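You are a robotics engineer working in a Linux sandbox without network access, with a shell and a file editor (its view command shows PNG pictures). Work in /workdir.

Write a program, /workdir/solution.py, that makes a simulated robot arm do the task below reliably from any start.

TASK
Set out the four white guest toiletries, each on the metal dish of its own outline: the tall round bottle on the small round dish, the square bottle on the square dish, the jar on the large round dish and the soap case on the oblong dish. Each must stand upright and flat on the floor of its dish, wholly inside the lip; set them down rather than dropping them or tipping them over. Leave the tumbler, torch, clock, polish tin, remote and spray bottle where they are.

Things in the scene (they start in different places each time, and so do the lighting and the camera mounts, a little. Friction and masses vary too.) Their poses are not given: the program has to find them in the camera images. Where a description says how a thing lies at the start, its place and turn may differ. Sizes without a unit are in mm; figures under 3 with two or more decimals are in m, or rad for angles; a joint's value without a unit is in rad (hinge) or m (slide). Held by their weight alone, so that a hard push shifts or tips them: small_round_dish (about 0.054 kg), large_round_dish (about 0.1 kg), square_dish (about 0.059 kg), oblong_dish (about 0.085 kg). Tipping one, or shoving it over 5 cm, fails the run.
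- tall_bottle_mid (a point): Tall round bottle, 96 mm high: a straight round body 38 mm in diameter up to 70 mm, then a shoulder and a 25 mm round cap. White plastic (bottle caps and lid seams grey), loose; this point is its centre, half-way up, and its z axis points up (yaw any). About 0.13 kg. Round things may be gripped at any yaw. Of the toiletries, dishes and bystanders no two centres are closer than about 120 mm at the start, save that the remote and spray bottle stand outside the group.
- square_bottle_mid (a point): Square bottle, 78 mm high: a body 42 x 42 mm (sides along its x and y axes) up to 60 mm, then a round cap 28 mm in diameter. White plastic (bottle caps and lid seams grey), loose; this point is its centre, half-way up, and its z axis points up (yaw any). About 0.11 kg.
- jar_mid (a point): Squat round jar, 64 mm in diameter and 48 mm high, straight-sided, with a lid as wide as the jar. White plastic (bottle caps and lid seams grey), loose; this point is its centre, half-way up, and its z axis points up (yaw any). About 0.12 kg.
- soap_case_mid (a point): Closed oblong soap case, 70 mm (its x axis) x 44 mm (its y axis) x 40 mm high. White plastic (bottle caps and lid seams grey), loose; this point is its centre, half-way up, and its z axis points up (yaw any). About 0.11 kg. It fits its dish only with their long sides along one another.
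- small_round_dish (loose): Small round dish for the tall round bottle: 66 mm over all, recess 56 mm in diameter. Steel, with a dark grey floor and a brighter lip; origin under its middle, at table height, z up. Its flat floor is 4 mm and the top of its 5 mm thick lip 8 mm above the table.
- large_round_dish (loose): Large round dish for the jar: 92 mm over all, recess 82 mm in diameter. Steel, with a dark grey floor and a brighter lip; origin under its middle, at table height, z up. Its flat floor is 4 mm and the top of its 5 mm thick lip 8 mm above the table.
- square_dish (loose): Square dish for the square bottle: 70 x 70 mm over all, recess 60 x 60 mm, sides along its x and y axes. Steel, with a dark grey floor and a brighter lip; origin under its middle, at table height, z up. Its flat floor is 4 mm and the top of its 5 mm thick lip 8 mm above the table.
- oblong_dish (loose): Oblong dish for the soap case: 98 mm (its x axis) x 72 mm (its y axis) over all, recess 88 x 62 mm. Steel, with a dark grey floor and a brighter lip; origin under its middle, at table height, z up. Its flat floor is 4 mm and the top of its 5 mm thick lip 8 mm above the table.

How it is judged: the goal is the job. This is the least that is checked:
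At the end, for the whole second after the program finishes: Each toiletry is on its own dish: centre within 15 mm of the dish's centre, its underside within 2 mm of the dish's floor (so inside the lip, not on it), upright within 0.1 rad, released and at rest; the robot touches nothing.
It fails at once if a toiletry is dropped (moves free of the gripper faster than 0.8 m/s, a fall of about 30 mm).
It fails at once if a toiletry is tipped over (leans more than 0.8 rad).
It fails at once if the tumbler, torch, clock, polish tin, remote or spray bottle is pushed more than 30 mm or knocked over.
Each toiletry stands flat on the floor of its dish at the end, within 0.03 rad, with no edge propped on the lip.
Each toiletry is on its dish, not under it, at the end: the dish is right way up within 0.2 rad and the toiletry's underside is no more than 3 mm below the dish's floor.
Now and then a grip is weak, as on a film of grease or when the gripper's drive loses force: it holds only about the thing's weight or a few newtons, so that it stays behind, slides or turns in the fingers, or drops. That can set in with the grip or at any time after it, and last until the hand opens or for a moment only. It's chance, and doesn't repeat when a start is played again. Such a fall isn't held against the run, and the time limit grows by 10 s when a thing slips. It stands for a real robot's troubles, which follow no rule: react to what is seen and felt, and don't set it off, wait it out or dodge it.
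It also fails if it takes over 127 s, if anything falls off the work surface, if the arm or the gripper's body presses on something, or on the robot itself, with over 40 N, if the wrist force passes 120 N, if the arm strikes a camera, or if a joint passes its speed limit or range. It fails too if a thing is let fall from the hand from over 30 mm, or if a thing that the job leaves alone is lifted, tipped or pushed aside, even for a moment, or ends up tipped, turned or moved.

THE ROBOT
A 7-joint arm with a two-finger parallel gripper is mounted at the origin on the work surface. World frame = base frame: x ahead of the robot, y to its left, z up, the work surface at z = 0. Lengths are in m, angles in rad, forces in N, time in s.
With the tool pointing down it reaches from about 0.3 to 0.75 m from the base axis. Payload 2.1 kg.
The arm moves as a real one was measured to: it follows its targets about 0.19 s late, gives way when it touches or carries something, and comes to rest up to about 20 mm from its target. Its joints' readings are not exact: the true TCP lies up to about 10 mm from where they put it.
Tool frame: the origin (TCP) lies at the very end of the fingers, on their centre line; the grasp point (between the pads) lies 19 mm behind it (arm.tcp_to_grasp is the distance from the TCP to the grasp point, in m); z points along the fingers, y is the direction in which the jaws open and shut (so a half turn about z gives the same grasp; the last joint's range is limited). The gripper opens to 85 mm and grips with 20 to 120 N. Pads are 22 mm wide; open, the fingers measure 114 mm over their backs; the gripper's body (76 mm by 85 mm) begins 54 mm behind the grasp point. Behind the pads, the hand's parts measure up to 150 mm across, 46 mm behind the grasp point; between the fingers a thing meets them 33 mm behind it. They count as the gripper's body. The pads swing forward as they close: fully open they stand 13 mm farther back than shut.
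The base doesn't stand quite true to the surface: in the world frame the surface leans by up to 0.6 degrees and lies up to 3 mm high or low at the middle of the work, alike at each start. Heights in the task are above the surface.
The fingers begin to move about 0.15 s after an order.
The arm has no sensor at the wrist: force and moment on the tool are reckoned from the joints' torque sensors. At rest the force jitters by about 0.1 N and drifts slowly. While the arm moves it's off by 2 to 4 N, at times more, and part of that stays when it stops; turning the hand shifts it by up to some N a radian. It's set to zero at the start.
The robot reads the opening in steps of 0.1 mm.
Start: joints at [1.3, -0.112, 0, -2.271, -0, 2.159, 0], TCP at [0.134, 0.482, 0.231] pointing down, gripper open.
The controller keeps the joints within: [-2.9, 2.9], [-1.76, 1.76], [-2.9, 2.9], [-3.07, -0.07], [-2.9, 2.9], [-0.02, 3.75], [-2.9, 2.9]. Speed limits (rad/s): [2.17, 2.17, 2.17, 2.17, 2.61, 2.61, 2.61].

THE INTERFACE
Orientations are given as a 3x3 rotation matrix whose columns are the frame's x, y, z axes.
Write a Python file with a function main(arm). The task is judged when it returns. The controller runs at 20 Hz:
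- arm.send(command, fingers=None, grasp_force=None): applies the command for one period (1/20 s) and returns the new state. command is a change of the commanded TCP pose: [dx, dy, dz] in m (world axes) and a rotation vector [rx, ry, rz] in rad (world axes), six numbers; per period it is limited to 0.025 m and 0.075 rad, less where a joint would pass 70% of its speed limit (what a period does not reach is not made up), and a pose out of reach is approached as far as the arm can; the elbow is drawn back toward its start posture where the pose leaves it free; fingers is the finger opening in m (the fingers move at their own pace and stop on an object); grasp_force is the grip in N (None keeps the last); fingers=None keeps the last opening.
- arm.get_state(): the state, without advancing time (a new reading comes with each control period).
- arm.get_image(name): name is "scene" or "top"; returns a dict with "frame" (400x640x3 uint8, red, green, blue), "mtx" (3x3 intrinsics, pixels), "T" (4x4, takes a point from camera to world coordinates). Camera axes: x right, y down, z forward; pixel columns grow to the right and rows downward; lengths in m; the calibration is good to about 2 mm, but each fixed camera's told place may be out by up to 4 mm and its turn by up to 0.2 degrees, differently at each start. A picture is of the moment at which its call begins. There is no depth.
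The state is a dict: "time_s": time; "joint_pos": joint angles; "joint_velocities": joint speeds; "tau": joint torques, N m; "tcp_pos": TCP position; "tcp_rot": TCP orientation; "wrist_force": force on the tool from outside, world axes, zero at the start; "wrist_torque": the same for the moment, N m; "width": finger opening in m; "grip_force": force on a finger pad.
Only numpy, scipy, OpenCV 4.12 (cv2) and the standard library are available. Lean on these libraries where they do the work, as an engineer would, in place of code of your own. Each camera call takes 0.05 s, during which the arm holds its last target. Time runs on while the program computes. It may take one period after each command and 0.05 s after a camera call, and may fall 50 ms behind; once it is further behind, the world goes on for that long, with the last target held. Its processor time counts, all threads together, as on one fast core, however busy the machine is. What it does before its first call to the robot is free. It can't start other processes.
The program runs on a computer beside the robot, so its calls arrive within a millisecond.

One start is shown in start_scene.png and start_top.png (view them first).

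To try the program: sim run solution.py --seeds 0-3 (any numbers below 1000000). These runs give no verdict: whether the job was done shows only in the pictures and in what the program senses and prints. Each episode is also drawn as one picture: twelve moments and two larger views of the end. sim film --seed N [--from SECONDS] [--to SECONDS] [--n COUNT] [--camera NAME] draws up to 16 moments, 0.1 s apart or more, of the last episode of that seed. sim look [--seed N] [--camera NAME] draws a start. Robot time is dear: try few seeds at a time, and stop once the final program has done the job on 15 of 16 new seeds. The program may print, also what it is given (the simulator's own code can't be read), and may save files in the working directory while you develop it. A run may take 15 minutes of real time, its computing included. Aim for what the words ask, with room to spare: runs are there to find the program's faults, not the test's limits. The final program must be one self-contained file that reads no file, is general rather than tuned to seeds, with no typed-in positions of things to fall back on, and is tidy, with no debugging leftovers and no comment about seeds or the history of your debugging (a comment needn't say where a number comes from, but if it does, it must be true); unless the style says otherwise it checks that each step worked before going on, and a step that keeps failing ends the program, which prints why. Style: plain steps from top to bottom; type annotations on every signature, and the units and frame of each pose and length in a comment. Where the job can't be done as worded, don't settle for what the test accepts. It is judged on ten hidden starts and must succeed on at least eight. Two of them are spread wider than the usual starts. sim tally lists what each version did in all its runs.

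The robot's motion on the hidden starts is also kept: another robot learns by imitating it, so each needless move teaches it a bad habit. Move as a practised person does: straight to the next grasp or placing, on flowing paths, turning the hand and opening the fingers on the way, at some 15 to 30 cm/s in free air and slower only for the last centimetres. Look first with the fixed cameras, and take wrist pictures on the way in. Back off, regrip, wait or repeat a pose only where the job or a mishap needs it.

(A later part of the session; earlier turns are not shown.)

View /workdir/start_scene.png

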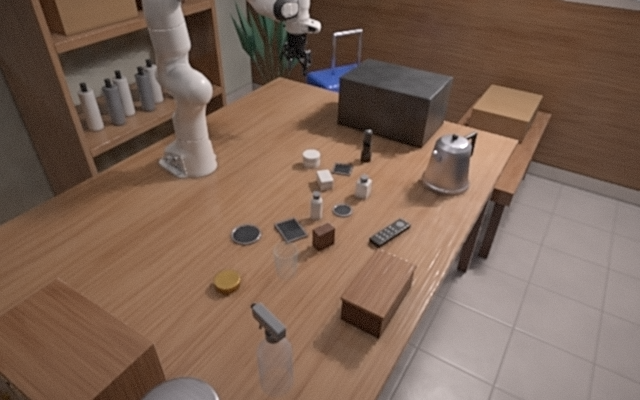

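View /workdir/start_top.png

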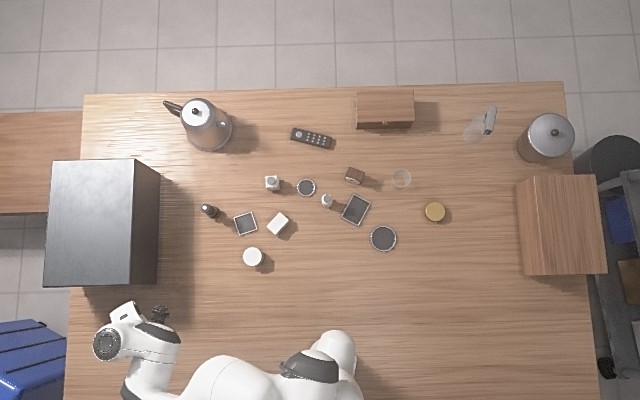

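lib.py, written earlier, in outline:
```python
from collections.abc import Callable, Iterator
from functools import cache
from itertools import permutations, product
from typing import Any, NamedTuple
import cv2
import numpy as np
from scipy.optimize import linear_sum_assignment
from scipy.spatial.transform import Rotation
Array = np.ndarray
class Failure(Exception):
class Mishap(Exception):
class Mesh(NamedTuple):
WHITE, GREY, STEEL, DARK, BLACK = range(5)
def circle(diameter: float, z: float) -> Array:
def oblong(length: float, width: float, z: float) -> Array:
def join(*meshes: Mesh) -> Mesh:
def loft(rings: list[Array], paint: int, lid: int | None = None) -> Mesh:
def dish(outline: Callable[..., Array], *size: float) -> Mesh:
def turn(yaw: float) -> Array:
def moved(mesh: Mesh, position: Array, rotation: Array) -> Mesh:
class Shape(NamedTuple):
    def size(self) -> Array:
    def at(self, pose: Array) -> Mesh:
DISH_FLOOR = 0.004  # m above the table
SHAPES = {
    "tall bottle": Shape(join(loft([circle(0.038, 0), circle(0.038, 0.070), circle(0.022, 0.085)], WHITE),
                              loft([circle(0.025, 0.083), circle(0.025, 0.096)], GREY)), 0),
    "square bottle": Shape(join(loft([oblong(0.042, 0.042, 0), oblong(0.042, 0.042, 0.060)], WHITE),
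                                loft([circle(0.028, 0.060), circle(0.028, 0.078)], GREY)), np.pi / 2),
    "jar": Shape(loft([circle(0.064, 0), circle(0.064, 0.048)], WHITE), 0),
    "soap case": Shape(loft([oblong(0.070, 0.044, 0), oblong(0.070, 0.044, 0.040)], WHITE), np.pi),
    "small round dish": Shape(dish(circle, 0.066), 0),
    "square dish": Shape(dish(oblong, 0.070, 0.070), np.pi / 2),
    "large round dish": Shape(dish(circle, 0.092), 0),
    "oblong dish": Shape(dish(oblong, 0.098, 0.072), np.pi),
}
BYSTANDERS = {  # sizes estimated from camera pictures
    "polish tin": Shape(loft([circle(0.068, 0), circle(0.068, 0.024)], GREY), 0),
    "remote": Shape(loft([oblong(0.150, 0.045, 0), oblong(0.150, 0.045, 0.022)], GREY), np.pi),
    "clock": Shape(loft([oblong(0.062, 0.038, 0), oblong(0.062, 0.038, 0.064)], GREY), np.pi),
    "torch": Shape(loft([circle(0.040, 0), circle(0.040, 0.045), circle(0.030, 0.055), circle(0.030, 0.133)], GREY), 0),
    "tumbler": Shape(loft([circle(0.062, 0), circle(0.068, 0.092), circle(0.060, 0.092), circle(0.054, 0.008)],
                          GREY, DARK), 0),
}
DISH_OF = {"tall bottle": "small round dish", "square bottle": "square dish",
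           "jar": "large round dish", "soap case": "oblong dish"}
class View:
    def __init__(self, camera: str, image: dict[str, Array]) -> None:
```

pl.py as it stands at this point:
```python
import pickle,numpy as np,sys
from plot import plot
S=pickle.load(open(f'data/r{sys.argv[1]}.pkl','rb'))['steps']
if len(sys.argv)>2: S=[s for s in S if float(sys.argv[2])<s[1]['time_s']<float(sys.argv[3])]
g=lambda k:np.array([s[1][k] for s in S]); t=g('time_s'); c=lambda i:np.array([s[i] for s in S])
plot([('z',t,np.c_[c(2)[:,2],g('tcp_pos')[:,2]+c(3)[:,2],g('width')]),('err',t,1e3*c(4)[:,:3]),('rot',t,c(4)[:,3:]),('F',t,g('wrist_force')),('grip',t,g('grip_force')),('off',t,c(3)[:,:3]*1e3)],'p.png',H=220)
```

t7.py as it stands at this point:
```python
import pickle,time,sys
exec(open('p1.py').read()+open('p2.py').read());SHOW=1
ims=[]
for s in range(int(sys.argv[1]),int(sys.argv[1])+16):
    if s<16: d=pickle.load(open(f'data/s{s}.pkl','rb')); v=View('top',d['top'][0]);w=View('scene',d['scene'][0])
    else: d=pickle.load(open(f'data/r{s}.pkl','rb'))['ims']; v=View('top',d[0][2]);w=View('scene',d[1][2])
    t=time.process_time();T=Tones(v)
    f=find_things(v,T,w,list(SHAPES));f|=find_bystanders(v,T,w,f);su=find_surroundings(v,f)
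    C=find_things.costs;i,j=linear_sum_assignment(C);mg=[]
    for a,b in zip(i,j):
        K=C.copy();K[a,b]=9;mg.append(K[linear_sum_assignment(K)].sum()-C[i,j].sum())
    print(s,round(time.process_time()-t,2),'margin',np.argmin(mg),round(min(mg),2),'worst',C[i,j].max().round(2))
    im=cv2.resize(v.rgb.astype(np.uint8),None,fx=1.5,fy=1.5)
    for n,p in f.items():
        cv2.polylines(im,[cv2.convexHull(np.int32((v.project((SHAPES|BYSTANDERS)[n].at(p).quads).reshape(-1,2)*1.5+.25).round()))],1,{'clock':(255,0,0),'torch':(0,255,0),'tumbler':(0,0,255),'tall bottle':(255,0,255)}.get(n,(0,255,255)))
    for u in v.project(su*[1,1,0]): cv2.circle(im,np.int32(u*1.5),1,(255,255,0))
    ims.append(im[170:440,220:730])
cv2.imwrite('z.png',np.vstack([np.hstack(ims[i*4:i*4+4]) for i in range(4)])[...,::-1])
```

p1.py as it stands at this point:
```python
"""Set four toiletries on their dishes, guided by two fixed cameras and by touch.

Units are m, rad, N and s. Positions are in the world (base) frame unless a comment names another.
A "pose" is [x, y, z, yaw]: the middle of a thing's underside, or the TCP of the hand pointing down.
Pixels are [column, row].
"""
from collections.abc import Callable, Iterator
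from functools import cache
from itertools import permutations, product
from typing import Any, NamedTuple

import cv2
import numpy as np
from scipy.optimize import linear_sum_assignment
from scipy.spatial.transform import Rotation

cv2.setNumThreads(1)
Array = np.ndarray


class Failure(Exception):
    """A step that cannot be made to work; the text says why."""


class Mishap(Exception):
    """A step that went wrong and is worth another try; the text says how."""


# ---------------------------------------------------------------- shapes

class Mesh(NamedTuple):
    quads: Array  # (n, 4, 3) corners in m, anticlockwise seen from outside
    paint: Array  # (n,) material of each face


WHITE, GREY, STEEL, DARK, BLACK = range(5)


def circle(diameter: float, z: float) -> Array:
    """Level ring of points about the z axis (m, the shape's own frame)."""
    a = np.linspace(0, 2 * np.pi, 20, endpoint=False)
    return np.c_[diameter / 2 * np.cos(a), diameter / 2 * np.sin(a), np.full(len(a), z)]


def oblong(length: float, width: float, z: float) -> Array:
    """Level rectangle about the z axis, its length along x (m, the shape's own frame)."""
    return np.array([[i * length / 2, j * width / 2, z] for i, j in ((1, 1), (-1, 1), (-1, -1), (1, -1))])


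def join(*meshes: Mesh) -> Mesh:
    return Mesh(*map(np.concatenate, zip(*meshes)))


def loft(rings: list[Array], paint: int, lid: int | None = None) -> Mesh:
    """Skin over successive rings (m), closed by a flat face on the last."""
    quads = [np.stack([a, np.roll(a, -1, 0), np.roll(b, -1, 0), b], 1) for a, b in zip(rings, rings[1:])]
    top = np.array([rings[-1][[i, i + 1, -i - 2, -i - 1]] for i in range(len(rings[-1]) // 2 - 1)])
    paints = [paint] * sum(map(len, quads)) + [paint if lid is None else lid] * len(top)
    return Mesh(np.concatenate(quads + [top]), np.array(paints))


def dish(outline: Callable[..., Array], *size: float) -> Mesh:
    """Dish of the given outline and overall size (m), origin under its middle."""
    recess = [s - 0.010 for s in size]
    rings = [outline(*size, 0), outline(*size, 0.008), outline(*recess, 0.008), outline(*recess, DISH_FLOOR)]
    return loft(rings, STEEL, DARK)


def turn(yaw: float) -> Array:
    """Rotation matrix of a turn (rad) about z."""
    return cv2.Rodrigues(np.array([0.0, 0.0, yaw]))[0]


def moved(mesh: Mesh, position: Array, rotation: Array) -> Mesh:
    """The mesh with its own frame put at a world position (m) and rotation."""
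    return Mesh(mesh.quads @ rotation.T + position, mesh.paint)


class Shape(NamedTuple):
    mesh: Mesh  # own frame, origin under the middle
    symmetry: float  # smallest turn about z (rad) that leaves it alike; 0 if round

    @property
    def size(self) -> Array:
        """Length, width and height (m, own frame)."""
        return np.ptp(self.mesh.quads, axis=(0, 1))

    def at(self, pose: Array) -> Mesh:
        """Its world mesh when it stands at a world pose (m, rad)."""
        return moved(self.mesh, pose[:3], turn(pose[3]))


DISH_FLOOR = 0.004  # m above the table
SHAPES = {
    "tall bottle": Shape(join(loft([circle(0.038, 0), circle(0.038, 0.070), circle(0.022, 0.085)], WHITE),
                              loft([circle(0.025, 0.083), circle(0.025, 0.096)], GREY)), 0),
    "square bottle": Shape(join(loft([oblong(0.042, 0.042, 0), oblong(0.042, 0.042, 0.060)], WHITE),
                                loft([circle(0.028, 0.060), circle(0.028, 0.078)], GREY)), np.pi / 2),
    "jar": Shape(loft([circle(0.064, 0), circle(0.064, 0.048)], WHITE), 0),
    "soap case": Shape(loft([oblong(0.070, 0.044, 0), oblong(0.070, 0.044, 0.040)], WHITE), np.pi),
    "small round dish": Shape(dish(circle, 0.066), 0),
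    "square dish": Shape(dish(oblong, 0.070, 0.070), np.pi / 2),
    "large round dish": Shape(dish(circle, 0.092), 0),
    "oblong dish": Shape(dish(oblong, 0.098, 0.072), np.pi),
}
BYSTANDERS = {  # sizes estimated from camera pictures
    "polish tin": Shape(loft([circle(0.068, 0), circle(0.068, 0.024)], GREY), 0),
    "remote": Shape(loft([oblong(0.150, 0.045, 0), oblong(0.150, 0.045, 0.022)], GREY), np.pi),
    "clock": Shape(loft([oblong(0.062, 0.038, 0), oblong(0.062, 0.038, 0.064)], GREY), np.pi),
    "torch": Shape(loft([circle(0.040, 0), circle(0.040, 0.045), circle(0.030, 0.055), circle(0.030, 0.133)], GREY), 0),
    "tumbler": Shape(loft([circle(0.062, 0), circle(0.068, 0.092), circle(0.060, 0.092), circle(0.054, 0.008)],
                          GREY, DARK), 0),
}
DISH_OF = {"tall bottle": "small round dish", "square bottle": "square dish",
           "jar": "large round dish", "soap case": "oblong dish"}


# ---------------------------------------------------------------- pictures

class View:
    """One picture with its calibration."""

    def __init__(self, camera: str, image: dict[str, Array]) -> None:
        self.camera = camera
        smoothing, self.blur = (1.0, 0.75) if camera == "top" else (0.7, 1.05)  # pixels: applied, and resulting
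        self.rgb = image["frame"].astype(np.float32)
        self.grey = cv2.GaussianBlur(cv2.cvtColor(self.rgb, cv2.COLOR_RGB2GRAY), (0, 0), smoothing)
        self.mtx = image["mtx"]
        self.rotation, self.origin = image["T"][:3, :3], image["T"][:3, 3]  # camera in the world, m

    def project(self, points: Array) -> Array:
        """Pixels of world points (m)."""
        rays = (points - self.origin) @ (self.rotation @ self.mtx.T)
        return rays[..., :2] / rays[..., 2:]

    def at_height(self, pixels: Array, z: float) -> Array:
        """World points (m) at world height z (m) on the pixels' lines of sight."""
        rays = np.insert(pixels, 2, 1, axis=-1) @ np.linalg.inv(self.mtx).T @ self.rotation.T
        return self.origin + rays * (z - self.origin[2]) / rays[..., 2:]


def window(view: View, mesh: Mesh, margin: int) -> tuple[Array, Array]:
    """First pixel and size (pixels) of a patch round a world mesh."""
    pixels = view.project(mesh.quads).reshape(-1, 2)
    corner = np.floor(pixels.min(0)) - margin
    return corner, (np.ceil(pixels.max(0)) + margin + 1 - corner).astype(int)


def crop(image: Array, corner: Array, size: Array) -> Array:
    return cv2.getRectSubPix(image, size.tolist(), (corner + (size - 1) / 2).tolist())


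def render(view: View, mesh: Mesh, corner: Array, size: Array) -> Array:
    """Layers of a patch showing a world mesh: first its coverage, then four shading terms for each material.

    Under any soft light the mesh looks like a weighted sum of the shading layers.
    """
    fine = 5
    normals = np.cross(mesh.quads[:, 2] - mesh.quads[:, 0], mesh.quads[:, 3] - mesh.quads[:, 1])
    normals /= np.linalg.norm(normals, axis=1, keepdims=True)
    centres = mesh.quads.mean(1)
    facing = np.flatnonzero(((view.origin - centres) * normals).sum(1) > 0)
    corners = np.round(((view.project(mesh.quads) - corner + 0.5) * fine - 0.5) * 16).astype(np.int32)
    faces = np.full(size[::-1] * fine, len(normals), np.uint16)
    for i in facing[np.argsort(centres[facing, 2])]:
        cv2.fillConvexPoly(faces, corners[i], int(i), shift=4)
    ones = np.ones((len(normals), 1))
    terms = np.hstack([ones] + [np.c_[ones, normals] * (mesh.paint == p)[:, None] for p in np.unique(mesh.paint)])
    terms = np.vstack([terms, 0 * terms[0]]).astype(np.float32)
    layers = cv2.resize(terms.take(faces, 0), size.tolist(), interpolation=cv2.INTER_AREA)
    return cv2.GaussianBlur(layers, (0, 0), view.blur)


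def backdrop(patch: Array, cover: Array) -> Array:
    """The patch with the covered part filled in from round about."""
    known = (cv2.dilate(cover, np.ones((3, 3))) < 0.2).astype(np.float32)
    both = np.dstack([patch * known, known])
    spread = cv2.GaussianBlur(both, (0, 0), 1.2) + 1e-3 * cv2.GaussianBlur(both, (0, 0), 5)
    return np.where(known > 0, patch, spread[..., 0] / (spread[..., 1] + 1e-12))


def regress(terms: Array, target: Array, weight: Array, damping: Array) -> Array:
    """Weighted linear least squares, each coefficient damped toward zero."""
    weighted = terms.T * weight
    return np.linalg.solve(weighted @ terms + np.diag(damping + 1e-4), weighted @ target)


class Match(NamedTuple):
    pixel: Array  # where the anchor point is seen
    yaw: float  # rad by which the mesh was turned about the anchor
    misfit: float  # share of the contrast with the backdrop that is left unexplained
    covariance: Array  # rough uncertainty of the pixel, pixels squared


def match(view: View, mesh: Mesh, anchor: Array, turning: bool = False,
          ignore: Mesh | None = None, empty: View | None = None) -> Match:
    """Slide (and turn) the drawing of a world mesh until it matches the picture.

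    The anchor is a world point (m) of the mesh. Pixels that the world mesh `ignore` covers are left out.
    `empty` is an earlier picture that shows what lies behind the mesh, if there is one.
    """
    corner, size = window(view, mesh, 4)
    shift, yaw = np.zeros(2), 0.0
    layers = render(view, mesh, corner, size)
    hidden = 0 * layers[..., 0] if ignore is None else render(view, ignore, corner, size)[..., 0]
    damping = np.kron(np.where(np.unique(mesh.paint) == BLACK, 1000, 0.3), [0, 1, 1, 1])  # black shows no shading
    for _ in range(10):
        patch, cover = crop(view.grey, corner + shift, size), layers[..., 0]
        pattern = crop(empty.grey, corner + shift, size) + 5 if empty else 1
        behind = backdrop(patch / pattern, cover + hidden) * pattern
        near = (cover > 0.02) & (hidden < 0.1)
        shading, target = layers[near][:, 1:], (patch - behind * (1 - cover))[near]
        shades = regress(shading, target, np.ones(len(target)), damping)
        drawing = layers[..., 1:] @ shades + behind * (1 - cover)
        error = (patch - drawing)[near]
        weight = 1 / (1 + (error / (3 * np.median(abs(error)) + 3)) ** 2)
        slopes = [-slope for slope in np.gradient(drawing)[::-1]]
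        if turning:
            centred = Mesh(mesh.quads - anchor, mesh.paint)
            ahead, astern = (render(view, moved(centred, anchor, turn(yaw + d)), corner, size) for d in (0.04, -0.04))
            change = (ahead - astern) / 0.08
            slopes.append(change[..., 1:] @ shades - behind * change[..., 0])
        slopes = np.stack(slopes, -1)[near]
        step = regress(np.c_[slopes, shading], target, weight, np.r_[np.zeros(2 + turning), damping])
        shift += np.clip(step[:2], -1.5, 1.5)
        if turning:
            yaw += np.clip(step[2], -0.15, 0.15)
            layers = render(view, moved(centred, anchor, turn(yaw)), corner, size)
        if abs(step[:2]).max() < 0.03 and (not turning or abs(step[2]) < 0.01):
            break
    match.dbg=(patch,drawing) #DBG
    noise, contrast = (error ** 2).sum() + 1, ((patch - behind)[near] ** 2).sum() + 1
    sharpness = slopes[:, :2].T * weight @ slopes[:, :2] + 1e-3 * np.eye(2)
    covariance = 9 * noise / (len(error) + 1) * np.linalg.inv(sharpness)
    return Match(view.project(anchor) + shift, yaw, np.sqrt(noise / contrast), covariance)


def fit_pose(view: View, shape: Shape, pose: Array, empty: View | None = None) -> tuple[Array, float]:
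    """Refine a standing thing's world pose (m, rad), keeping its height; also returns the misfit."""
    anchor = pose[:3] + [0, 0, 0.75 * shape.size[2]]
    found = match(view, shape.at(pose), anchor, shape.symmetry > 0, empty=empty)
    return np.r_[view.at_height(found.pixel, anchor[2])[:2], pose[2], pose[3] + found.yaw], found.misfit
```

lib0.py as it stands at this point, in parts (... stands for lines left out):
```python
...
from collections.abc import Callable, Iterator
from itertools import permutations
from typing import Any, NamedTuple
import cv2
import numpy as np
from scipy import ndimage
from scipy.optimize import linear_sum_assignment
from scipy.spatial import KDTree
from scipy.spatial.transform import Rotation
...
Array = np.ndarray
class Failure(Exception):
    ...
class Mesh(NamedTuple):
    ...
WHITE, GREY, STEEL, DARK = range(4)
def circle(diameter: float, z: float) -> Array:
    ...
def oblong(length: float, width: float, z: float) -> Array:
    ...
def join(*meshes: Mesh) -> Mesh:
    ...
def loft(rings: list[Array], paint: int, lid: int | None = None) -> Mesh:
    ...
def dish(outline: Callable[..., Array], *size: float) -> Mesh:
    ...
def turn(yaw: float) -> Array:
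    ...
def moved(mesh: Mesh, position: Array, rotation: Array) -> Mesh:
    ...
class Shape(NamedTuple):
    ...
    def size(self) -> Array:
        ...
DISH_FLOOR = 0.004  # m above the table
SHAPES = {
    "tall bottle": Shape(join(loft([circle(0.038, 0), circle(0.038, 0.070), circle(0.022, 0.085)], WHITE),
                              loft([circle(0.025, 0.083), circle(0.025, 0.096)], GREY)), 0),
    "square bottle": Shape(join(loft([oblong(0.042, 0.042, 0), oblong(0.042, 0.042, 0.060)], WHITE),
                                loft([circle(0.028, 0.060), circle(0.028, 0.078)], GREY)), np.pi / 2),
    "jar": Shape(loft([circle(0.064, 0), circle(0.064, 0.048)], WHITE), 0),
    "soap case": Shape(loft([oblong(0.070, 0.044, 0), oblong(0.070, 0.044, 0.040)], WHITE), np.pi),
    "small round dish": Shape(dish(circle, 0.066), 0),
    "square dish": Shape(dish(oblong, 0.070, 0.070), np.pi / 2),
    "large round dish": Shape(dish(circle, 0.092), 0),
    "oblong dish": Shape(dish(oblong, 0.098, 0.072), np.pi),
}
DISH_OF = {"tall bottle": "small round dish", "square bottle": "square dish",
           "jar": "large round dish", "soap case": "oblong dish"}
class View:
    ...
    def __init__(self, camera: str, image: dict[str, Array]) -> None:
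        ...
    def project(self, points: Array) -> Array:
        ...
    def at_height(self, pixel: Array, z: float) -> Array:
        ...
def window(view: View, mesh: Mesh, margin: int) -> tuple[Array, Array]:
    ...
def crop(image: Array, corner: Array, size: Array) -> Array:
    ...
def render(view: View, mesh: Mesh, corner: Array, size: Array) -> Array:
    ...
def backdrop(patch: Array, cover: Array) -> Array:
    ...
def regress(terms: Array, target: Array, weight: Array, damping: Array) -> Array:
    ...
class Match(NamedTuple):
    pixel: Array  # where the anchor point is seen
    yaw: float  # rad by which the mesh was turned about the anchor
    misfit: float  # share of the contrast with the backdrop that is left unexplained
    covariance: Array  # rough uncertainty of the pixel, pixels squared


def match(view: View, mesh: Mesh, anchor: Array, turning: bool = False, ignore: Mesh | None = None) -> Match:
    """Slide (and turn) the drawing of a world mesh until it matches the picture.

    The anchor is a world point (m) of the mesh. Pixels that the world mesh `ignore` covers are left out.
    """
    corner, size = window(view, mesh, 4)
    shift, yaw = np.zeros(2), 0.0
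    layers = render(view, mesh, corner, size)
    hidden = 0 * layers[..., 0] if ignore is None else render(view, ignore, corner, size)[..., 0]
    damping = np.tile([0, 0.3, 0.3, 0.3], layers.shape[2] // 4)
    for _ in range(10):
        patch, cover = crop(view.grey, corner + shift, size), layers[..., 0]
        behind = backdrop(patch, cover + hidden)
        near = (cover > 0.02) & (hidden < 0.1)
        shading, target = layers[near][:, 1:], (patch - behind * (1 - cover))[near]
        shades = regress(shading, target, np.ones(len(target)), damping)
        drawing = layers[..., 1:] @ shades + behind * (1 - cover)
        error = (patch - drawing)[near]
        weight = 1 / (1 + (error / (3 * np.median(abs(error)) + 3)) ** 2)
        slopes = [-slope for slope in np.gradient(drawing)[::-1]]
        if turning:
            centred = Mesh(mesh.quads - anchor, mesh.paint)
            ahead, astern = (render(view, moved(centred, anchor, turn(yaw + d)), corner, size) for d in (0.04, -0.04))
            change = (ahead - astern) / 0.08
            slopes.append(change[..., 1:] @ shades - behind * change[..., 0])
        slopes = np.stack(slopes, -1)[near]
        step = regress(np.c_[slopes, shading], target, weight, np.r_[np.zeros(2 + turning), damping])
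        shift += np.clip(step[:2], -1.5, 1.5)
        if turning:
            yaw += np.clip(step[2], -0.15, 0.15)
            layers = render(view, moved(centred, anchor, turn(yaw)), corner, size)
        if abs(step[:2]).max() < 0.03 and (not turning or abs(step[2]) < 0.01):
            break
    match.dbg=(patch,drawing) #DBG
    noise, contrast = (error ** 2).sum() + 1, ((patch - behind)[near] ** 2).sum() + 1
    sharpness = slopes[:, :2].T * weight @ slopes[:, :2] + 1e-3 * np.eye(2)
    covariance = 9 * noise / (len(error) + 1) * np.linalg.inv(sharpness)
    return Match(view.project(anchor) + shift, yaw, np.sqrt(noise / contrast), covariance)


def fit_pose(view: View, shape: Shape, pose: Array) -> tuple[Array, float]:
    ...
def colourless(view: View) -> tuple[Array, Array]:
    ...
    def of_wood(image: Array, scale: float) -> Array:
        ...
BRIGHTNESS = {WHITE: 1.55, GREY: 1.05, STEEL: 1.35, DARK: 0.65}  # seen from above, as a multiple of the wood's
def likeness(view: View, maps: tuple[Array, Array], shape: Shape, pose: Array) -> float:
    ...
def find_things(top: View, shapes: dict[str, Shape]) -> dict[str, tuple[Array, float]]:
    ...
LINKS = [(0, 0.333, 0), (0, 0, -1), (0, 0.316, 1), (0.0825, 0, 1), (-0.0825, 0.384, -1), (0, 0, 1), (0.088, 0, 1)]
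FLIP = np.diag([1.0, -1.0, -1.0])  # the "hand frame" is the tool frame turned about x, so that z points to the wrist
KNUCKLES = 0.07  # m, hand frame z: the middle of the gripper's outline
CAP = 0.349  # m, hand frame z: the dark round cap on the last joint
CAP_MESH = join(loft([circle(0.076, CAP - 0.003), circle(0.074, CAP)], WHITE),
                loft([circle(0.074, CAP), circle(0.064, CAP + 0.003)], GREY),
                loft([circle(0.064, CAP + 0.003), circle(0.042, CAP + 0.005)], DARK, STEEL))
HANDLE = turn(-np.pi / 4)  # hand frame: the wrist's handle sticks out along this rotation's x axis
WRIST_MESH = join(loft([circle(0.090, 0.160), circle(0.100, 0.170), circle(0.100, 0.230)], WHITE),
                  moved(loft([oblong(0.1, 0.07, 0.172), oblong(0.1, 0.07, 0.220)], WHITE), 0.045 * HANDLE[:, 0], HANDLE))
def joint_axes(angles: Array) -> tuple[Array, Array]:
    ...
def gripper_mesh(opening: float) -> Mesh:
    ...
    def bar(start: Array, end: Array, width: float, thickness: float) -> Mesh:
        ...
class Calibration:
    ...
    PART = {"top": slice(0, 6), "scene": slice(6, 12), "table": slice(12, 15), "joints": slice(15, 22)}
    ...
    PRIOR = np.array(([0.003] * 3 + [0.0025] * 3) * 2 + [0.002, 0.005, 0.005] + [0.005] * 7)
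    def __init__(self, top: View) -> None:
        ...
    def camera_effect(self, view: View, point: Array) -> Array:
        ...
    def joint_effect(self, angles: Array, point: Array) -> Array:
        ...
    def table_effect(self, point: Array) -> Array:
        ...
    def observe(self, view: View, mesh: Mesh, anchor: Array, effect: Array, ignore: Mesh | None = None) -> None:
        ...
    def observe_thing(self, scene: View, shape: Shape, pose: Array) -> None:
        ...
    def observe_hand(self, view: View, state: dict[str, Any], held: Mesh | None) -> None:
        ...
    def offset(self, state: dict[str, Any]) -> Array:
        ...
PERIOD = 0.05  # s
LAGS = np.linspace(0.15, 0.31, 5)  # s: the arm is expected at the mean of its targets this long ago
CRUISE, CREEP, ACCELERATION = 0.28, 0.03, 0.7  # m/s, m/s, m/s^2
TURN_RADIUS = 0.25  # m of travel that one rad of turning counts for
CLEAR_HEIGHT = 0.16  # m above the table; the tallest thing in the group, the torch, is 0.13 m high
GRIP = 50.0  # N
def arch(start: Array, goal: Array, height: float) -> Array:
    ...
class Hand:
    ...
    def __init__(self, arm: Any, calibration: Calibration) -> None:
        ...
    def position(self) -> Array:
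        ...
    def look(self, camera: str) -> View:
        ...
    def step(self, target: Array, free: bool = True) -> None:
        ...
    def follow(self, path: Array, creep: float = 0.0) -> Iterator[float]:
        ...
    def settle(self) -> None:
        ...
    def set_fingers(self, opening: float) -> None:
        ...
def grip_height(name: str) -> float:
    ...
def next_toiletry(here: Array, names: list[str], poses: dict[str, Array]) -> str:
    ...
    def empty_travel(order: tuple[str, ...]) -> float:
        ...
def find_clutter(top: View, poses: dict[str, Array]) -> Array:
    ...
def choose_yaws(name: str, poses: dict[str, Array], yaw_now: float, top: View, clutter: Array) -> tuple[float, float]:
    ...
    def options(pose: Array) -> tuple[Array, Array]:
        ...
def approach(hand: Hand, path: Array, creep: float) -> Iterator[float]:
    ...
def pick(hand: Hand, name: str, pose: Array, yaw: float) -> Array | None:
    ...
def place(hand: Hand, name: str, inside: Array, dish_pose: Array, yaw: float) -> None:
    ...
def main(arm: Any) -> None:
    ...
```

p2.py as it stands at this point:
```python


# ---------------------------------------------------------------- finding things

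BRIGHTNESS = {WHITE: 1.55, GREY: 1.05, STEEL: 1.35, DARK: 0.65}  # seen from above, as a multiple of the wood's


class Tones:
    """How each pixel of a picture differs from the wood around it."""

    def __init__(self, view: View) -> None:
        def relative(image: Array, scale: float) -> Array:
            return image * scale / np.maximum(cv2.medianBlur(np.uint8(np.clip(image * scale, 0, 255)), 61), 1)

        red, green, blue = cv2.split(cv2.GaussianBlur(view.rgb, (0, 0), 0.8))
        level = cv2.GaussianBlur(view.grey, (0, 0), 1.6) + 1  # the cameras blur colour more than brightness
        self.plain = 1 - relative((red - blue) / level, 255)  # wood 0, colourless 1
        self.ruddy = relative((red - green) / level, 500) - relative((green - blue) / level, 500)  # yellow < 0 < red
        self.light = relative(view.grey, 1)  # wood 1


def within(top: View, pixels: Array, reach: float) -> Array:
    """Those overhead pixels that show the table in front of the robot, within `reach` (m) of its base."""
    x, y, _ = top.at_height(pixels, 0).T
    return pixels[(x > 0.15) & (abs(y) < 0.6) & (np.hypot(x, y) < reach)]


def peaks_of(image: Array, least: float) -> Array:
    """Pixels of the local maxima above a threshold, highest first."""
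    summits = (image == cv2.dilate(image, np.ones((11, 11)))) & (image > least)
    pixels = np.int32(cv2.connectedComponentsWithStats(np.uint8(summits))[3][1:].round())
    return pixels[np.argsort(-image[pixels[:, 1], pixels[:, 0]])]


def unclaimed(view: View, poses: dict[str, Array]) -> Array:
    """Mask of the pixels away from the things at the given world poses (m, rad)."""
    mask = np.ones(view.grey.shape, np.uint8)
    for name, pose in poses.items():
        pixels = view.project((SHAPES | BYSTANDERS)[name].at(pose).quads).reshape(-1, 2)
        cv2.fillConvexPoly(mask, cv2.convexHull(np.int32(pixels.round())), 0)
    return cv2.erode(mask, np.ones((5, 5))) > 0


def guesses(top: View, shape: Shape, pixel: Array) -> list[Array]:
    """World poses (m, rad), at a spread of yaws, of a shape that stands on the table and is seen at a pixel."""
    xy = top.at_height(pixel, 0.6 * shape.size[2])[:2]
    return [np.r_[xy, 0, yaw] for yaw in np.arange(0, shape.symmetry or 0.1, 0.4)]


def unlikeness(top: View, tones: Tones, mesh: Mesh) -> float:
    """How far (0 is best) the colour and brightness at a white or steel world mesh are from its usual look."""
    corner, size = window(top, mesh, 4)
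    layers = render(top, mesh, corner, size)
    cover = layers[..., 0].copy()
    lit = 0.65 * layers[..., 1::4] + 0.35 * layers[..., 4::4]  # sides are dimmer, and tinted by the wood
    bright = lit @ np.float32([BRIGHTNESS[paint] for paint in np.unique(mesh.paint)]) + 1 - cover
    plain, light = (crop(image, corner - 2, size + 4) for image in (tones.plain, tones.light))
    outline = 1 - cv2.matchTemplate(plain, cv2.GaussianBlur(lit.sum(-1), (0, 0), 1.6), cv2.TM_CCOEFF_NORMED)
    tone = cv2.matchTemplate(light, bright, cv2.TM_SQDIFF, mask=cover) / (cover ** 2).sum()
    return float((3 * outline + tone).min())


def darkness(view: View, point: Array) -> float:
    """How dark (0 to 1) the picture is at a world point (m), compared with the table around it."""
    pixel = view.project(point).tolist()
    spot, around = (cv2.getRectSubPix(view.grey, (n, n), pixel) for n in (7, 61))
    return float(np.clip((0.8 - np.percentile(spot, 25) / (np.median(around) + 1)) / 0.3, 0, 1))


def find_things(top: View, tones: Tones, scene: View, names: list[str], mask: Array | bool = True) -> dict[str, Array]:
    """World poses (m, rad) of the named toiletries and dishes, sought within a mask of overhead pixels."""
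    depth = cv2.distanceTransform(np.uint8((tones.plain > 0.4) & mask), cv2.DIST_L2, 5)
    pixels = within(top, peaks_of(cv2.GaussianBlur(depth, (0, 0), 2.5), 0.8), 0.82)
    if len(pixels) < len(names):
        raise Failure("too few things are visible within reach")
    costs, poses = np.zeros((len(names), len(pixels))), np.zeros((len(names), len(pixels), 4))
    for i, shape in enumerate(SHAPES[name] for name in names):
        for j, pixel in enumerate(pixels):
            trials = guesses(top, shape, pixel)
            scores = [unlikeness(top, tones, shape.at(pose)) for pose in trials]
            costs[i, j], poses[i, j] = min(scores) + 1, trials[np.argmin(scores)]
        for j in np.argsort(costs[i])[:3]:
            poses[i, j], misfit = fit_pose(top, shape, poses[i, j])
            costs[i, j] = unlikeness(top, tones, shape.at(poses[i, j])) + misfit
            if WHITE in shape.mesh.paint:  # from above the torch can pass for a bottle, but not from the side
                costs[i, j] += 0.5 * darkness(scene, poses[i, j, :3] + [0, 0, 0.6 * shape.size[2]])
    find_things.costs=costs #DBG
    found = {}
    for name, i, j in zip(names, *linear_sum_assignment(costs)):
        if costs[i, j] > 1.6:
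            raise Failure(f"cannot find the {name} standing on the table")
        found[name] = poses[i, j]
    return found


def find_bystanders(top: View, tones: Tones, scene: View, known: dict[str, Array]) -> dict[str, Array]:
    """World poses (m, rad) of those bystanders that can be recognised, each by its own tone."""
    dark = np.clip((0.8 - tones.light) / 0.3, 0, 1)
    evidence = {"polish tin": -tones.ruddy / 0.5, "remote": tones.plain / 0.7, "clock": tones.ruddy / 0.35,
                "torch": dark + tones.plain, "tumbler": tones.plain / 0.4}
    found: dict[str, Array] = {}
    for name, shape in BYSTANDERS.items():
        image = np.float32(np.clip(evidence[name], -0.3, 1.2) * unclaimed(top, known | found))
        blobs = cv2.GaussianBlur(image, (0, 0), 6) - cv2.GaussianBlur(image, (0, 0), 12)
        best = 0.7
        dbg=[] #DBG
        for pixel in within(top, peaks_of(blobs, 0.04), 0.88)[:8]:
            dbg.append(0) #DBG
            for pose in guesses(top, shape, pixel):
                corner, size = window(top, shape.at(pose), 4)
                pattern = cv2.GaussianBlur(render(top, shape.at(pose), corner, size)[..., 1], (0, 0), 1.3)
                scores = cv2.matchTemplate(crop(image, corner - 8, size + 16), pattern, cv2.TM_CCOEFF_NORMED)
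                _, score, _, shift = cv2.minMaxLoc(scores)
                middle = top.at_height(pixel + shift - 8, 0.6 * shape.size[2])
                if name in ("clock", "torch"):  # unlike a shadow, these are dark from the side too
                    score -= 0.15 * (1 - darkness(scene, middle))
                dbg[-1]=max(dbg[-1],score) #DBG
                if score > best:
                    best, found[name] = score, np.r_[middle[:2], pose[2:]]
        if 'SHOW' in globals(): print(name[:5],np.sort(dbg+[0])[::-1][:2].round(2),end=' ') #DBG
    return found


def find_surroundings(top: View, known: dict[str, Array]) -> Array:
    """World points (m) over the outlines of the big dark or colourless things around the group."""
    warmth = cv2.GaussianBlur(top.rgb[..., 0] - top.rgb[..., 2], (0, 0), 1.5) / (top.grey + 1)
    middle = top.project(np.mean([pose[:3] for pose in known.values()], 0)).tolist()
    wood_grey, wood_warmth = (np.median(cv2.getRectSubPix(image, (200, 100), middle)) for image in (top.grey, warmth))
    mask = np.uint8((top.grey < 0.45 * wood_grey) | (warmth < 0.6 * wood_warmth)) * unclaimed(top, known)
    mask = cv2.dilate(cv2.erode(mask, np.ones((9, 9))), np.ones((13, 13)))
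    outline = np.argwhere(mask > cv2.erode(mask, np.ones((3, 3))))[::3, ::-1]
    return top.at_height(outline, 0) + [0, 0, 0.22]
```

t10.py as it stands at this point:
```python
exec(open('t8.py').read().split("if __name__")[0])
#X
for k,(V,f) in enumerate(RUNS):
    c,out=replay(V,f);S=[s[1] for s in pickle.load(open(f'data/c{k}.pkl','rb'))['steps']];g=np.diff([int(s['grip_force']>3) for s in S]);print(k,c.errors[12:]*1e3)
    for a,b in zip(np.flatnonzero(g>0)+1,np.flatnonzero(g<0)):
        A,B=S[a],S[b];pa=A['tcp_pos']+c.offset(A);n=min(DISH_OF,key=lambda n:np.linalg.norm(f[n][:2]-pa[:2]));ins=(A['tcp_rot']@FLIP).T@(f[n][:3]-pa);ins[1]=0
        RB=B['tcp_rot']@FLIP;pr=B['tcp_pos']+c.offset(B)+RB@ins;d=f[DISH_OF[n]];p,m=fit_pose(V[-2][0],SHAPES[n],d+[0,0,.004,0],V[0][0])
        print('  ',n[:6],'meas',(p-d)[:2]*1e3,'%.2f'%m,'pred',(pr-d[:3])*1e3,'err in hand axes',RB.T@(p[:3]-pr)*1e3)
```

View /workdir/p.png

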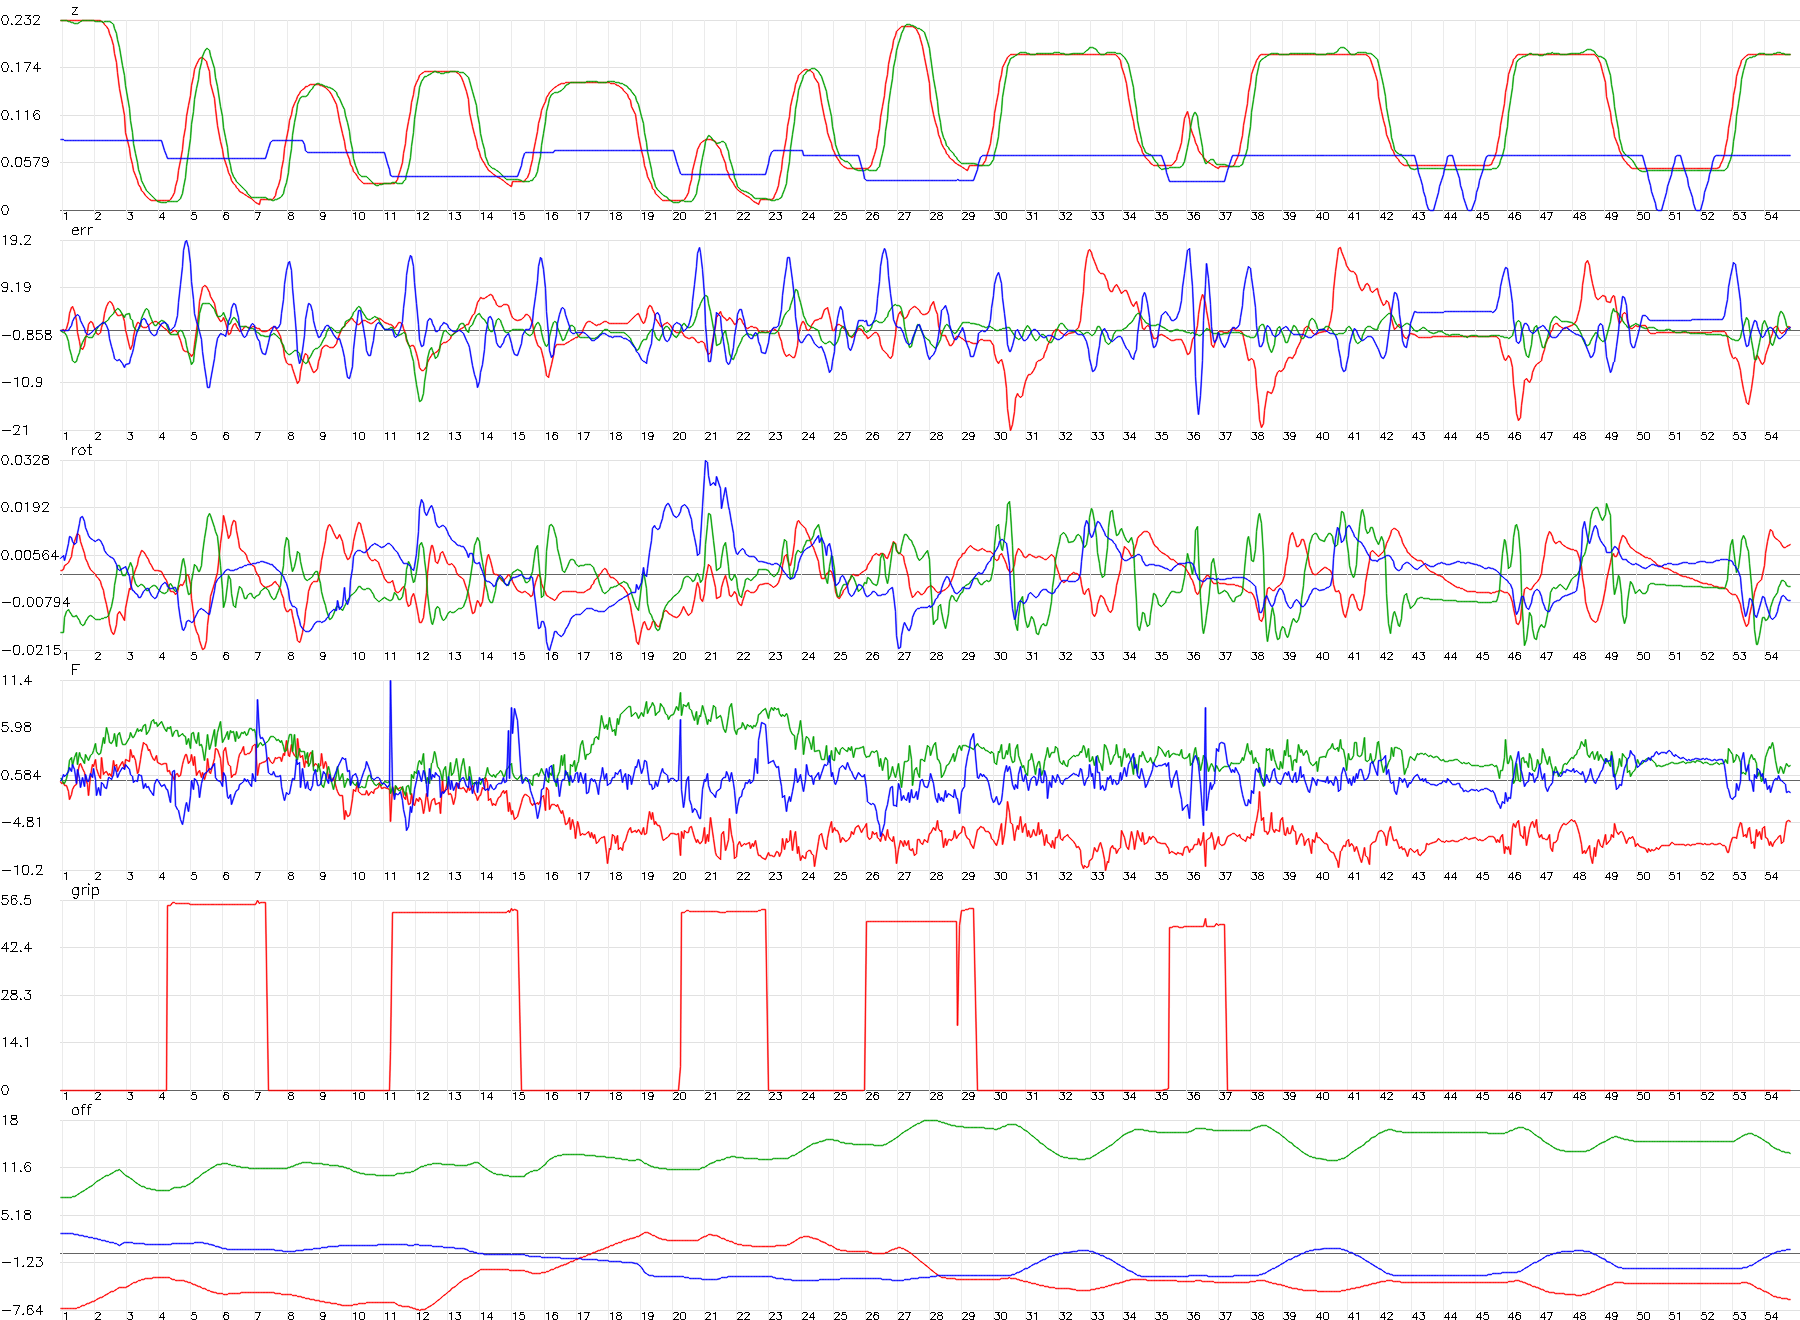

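```bash
cd /workdir; cat > zv.py <<'E'
from lib import *
import pickle,sys
I=pickle.load(open(f'data/r{sys.argv[1]}.pkl','rb'))['ims'];v=View('top',I[0][2]);f=find_things(v,Tones(v),View('scene',I[1][2]),list(SHAPES));n=sys.argv[2];p=f[n];a,b=map(float,sys.argv[3:5]);T=[]
for cam in('top','scene'):
  for k,(c,st,im,h) in enumerate(I):
    if c!=cam or not(k<2 or a<st['time_s']<b): continue
    v=View(c,im);u=v.project(p[:3]+[0,0,.04]).round();z=cv2.resize(cv2.getRectSubPix(im['frame'],(61,61),u.tolist()),None,fx=5,fy=5,interpolation=cv2.INTER_CUBIC)
    for q in v.project(SHAPES[n].at(p).quads[:,2]): cv2.circle(z,np.int32((q-u+30.5)*5),0,(255,0,0))
    cv2.putText(z,'%.1f'%st['time_s'],(3,15),0,.5,(0,255,0));T.append(z)
T+=[T[0]*0]*(-len(T)%6);cv2.imwrite('z.png',np.vstack([np.hstack(T[i:i+6]) for i in range(0,len(T),6)])[...,::-1])
E
python3 zv.py 1 "tall bottle" 24 26.5; mv z.png z2.png; python3 zv.py 1 "small round dish" 27 41
```

View /workdir/z.png

View /workdir/z2.png

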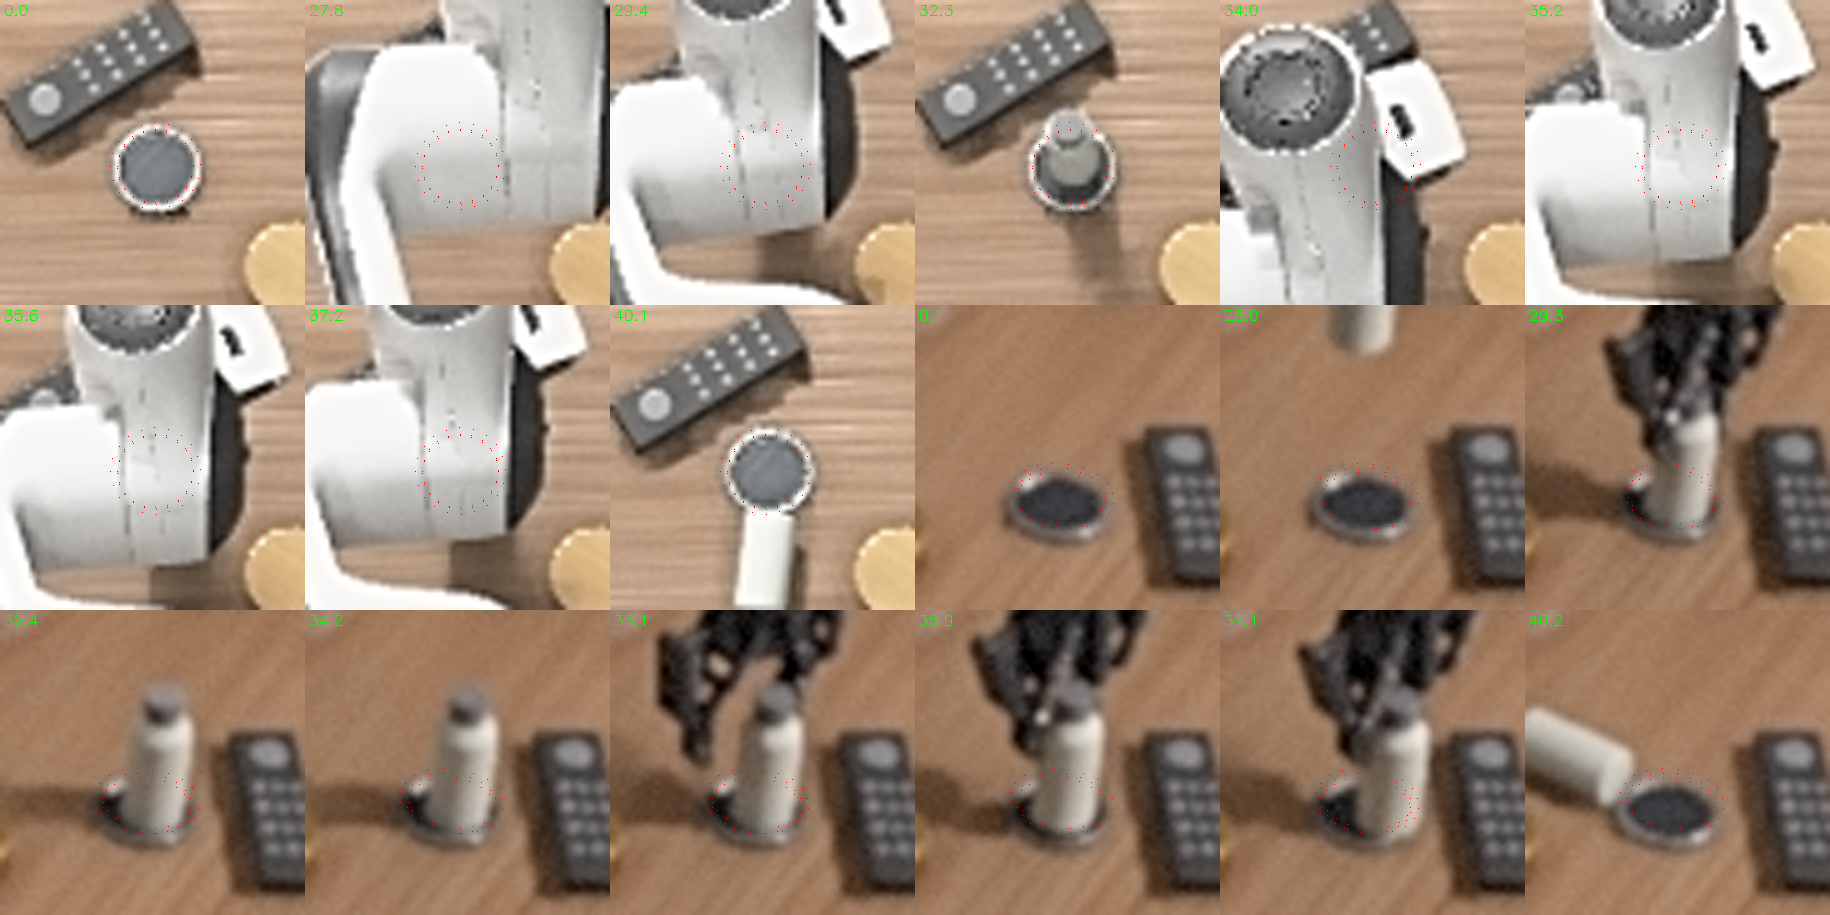

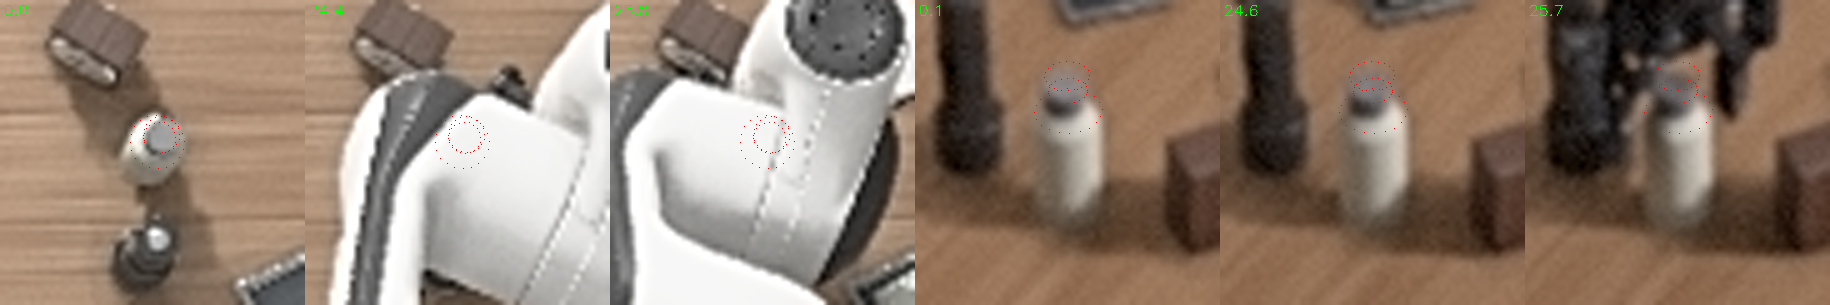

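```bash
cd /workdir; cp data/r1.pkl data/c5.pkl; cp data/r4.pkl data/c6.pkl; python3 - <<'E'
s=open('p1.py').read()
s=s.replace("turning: bool = False,\n          ignore: Mesh | None = None, empty: View | None = None) -> Match:","turning: bool = False, ignore: Mesh | None = None) -> Match:")
s=s.replace("    `empty` is an earlier picture that shows what lies behind the mesh, if there is one.\n","")
s=s.replace('''        pattern = crop(empty.grey, corner + shift, size) + 5 if empty else 1
        behind = backdrop(patch / pattern, cover + hidden) * pattern
''','''        behind = backdrop(patch, cover + hidden)
''').replace(", empty: View | None = None","").replace(", empty=empty","")
open('p1.py','w').write(s)
s=open('p2.py').read()
s=s.replace('''                costs[i, j] += 0.5 * darkness(scene, poses[i, j, :3] + [0, 0, 0.6 * shape.size[2]])
''','''                middle = poses[i, j, :3] + [0, 0, 0.5 * shape.size[2]]
                aside = match(scene, shape.at(poses[i, j]), middle)
                costs[i, j] += 0.4 * darkness(scene, middle) + 0.4 * min(aside.misfit, 1)
''').replace("np.percentile(spot, 25)","np.percentile(spot, 35)").replace("from above the torch can pass for a bottle, but not from the side","from above a bystander can pass for a bottle, but not from the side")
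s+='''

def judge_seat(name: str, dish_pose: Array, views: list[View]) -> tuple[dict[str, float], Array]:
    """Misfits of the pictures with a toiletry seated in, propped on or missing from its dish at a world pose (m, rad).

    Also returns the world pose (m, rad) at which to grip it if it is propped.
    """
    shape, rotation, dish_mesh = SHAPES[name], turn(dish_pose[3]), SHAPES[DISH_OF[name]].mesh

    def misfit(*contents: Mesh) -> float:
        mesh = moved(join(dish_mesh, *contents), dish_pose[:3], rotation)
        return float(np.sqrt(np.prod([match(view, mesh, dish_pose[:3]).misfit for view in views])))

    seated = [misfit(moved(shape.mesh, np.array([x, y, DISH_FLOOR]), np.eye(3)))
              for x, y in product((-0.005, 0, 0.005), repeat=2)]
    propped, grips = [], []
    for outward in (turn(angle)[:, 0] for angle in np.arange(12) * np.pi / 6):  # dish frame
        tilt = Rotation.from_rotvec(np.cross(outward, [0, 0, 0.004]) / np.ptp(shape.mesh.quads @ outward)).as_matrix()
        base = 0.0115 * outward / (abs(outward).max() if shape.symmetry else 1) + [0, 0, DISH_FLOOR + 0.002]
        propped.append(misfit(moved(shape.mesh, base, tilt)))
        grips.append(base + 0.6 * shape.size[2] * tilt[:, 2] * [1, 1, 0])
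    misfits = {"seated": min(seated), "propped on the lip": min(propped), "missing": misfit()}
    return misfits, dish_pose + np.r_[rotation @ grips[np.argmin(propped)], 0]
'''
open('p2.py','w').write(s)
E
cat > t11.py <<'E'
import pickle,time,sys
exec(open('p1.py').read()+open('p2.py').read())
for k,t in ((0,99),(1,99),(2,99),(3,99),(4,99),(5,33),(5,40.5),(6,99)):
    I=pickle.load(open(f'data/c{k}.pkl','rb'))['ims'];V=[View(i[0],i[2]) for i in I if i[1]['time_s']<t];f=find_things(V[0],Tones(V[0]),V[1],list(SHAPES));t0=time.process_time()
    for n in DISH_OF:
        m,p=judge_seat(n,f[DISH_OF[n]],V[-2:]);a,b,c=m.values();print('%.2f p%.2f m%.2f'%(a,b/a,c/a),end=' | ')
    print(k,time.process_time()-t0)
E
export OPENBLAS_NUM_THREADS=1; python3 t11.py; python3 t7.py 0 | cut -c88-
```

```text
0.45 p0.98 m1.32 | 0.22 p0.99 m1.88 | 0.19 p1.20 m2.71 | 0.24 p1.11 m2.11 | 0 0.51958956
0.27 p1.22 m2.43 | 0.35 p0.98 m2.27 | 0.14 p0.96 m4.59 | 0.14 p1.23 m2.98 | 1 0.5625594039999999
0.37 p1.01 m1.63 | 0.37 p0.98 m1.30 | 0.15 p1.29 m3.13 | 0.15 p1.21 m2.91 | 2 0.5937797730000005
0.24 p1.40 m2.41 | 0.40 p1.13 m1.48 | 0.14 p1.13 m2.59 | 0.18 p1.04 m3.36 | 3 0.54375939
0.23 p1.31 m2.16 | 0.24 p1.06 m1.86 | 0.17 p1.05 m2.21 | 0.16 p1.32 m2.63 | 4 0.5148680510000005
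0.30 p1.17 m2.00 | 0.28 p1.10 m2.31 | 0.13 p1.05 m5.26 | 0.14 p1.31 m3.08 | 5 0.5335800650000007
0.35 p0.95 m0.69 | 0.28 p1.08 m2.30 | 0.13 p1.04 m5.25 | 0.14 p1.31 m3.05 | 5 0.505622335
0.21 p1.39 m2.39 | 0.23 p1.06 m1.84 | 0.17 p1.11 m2.21 | 0.16 p1.33 m2.61 | 6 0.5029099559999999
4] 0 0.82 margin 0 0.5 worst 0.68
 ] 1 0.8 margin 5 0.6 worst 0.62
4] 2 0.73 margin 0 0.76 worst 0.7
4] 3 0.78 margin 0 0.58 worst 0.52
2] 4 0.79 margin 5 0.75 worst 0.72
3] 5 0.71 margin 0 0.73 worst 0.51
6] 6 0.73 margin 0 0.66 worst 0.65
6] 7 0.77 margin 1 0.7 worst 0.71
9] 8 0.79 margin 0 0.69 worst 0.64
 ] 9 0.69 margin 0 0.59 worst 0.68
1] 10 0.7 margin 0 0.77 worst 0.53
1] 11 0.71 margin 0 0.77 worst 0.48
1] 12 0.81 margin 0 0.33 worst 0.84
 13 0.74 margin 0 0.68 worst 0.55
8] 14 0.82 margin 1 0.37 worst 0.55
 15 0.86 margin 0 0.64 worst 0.77
```

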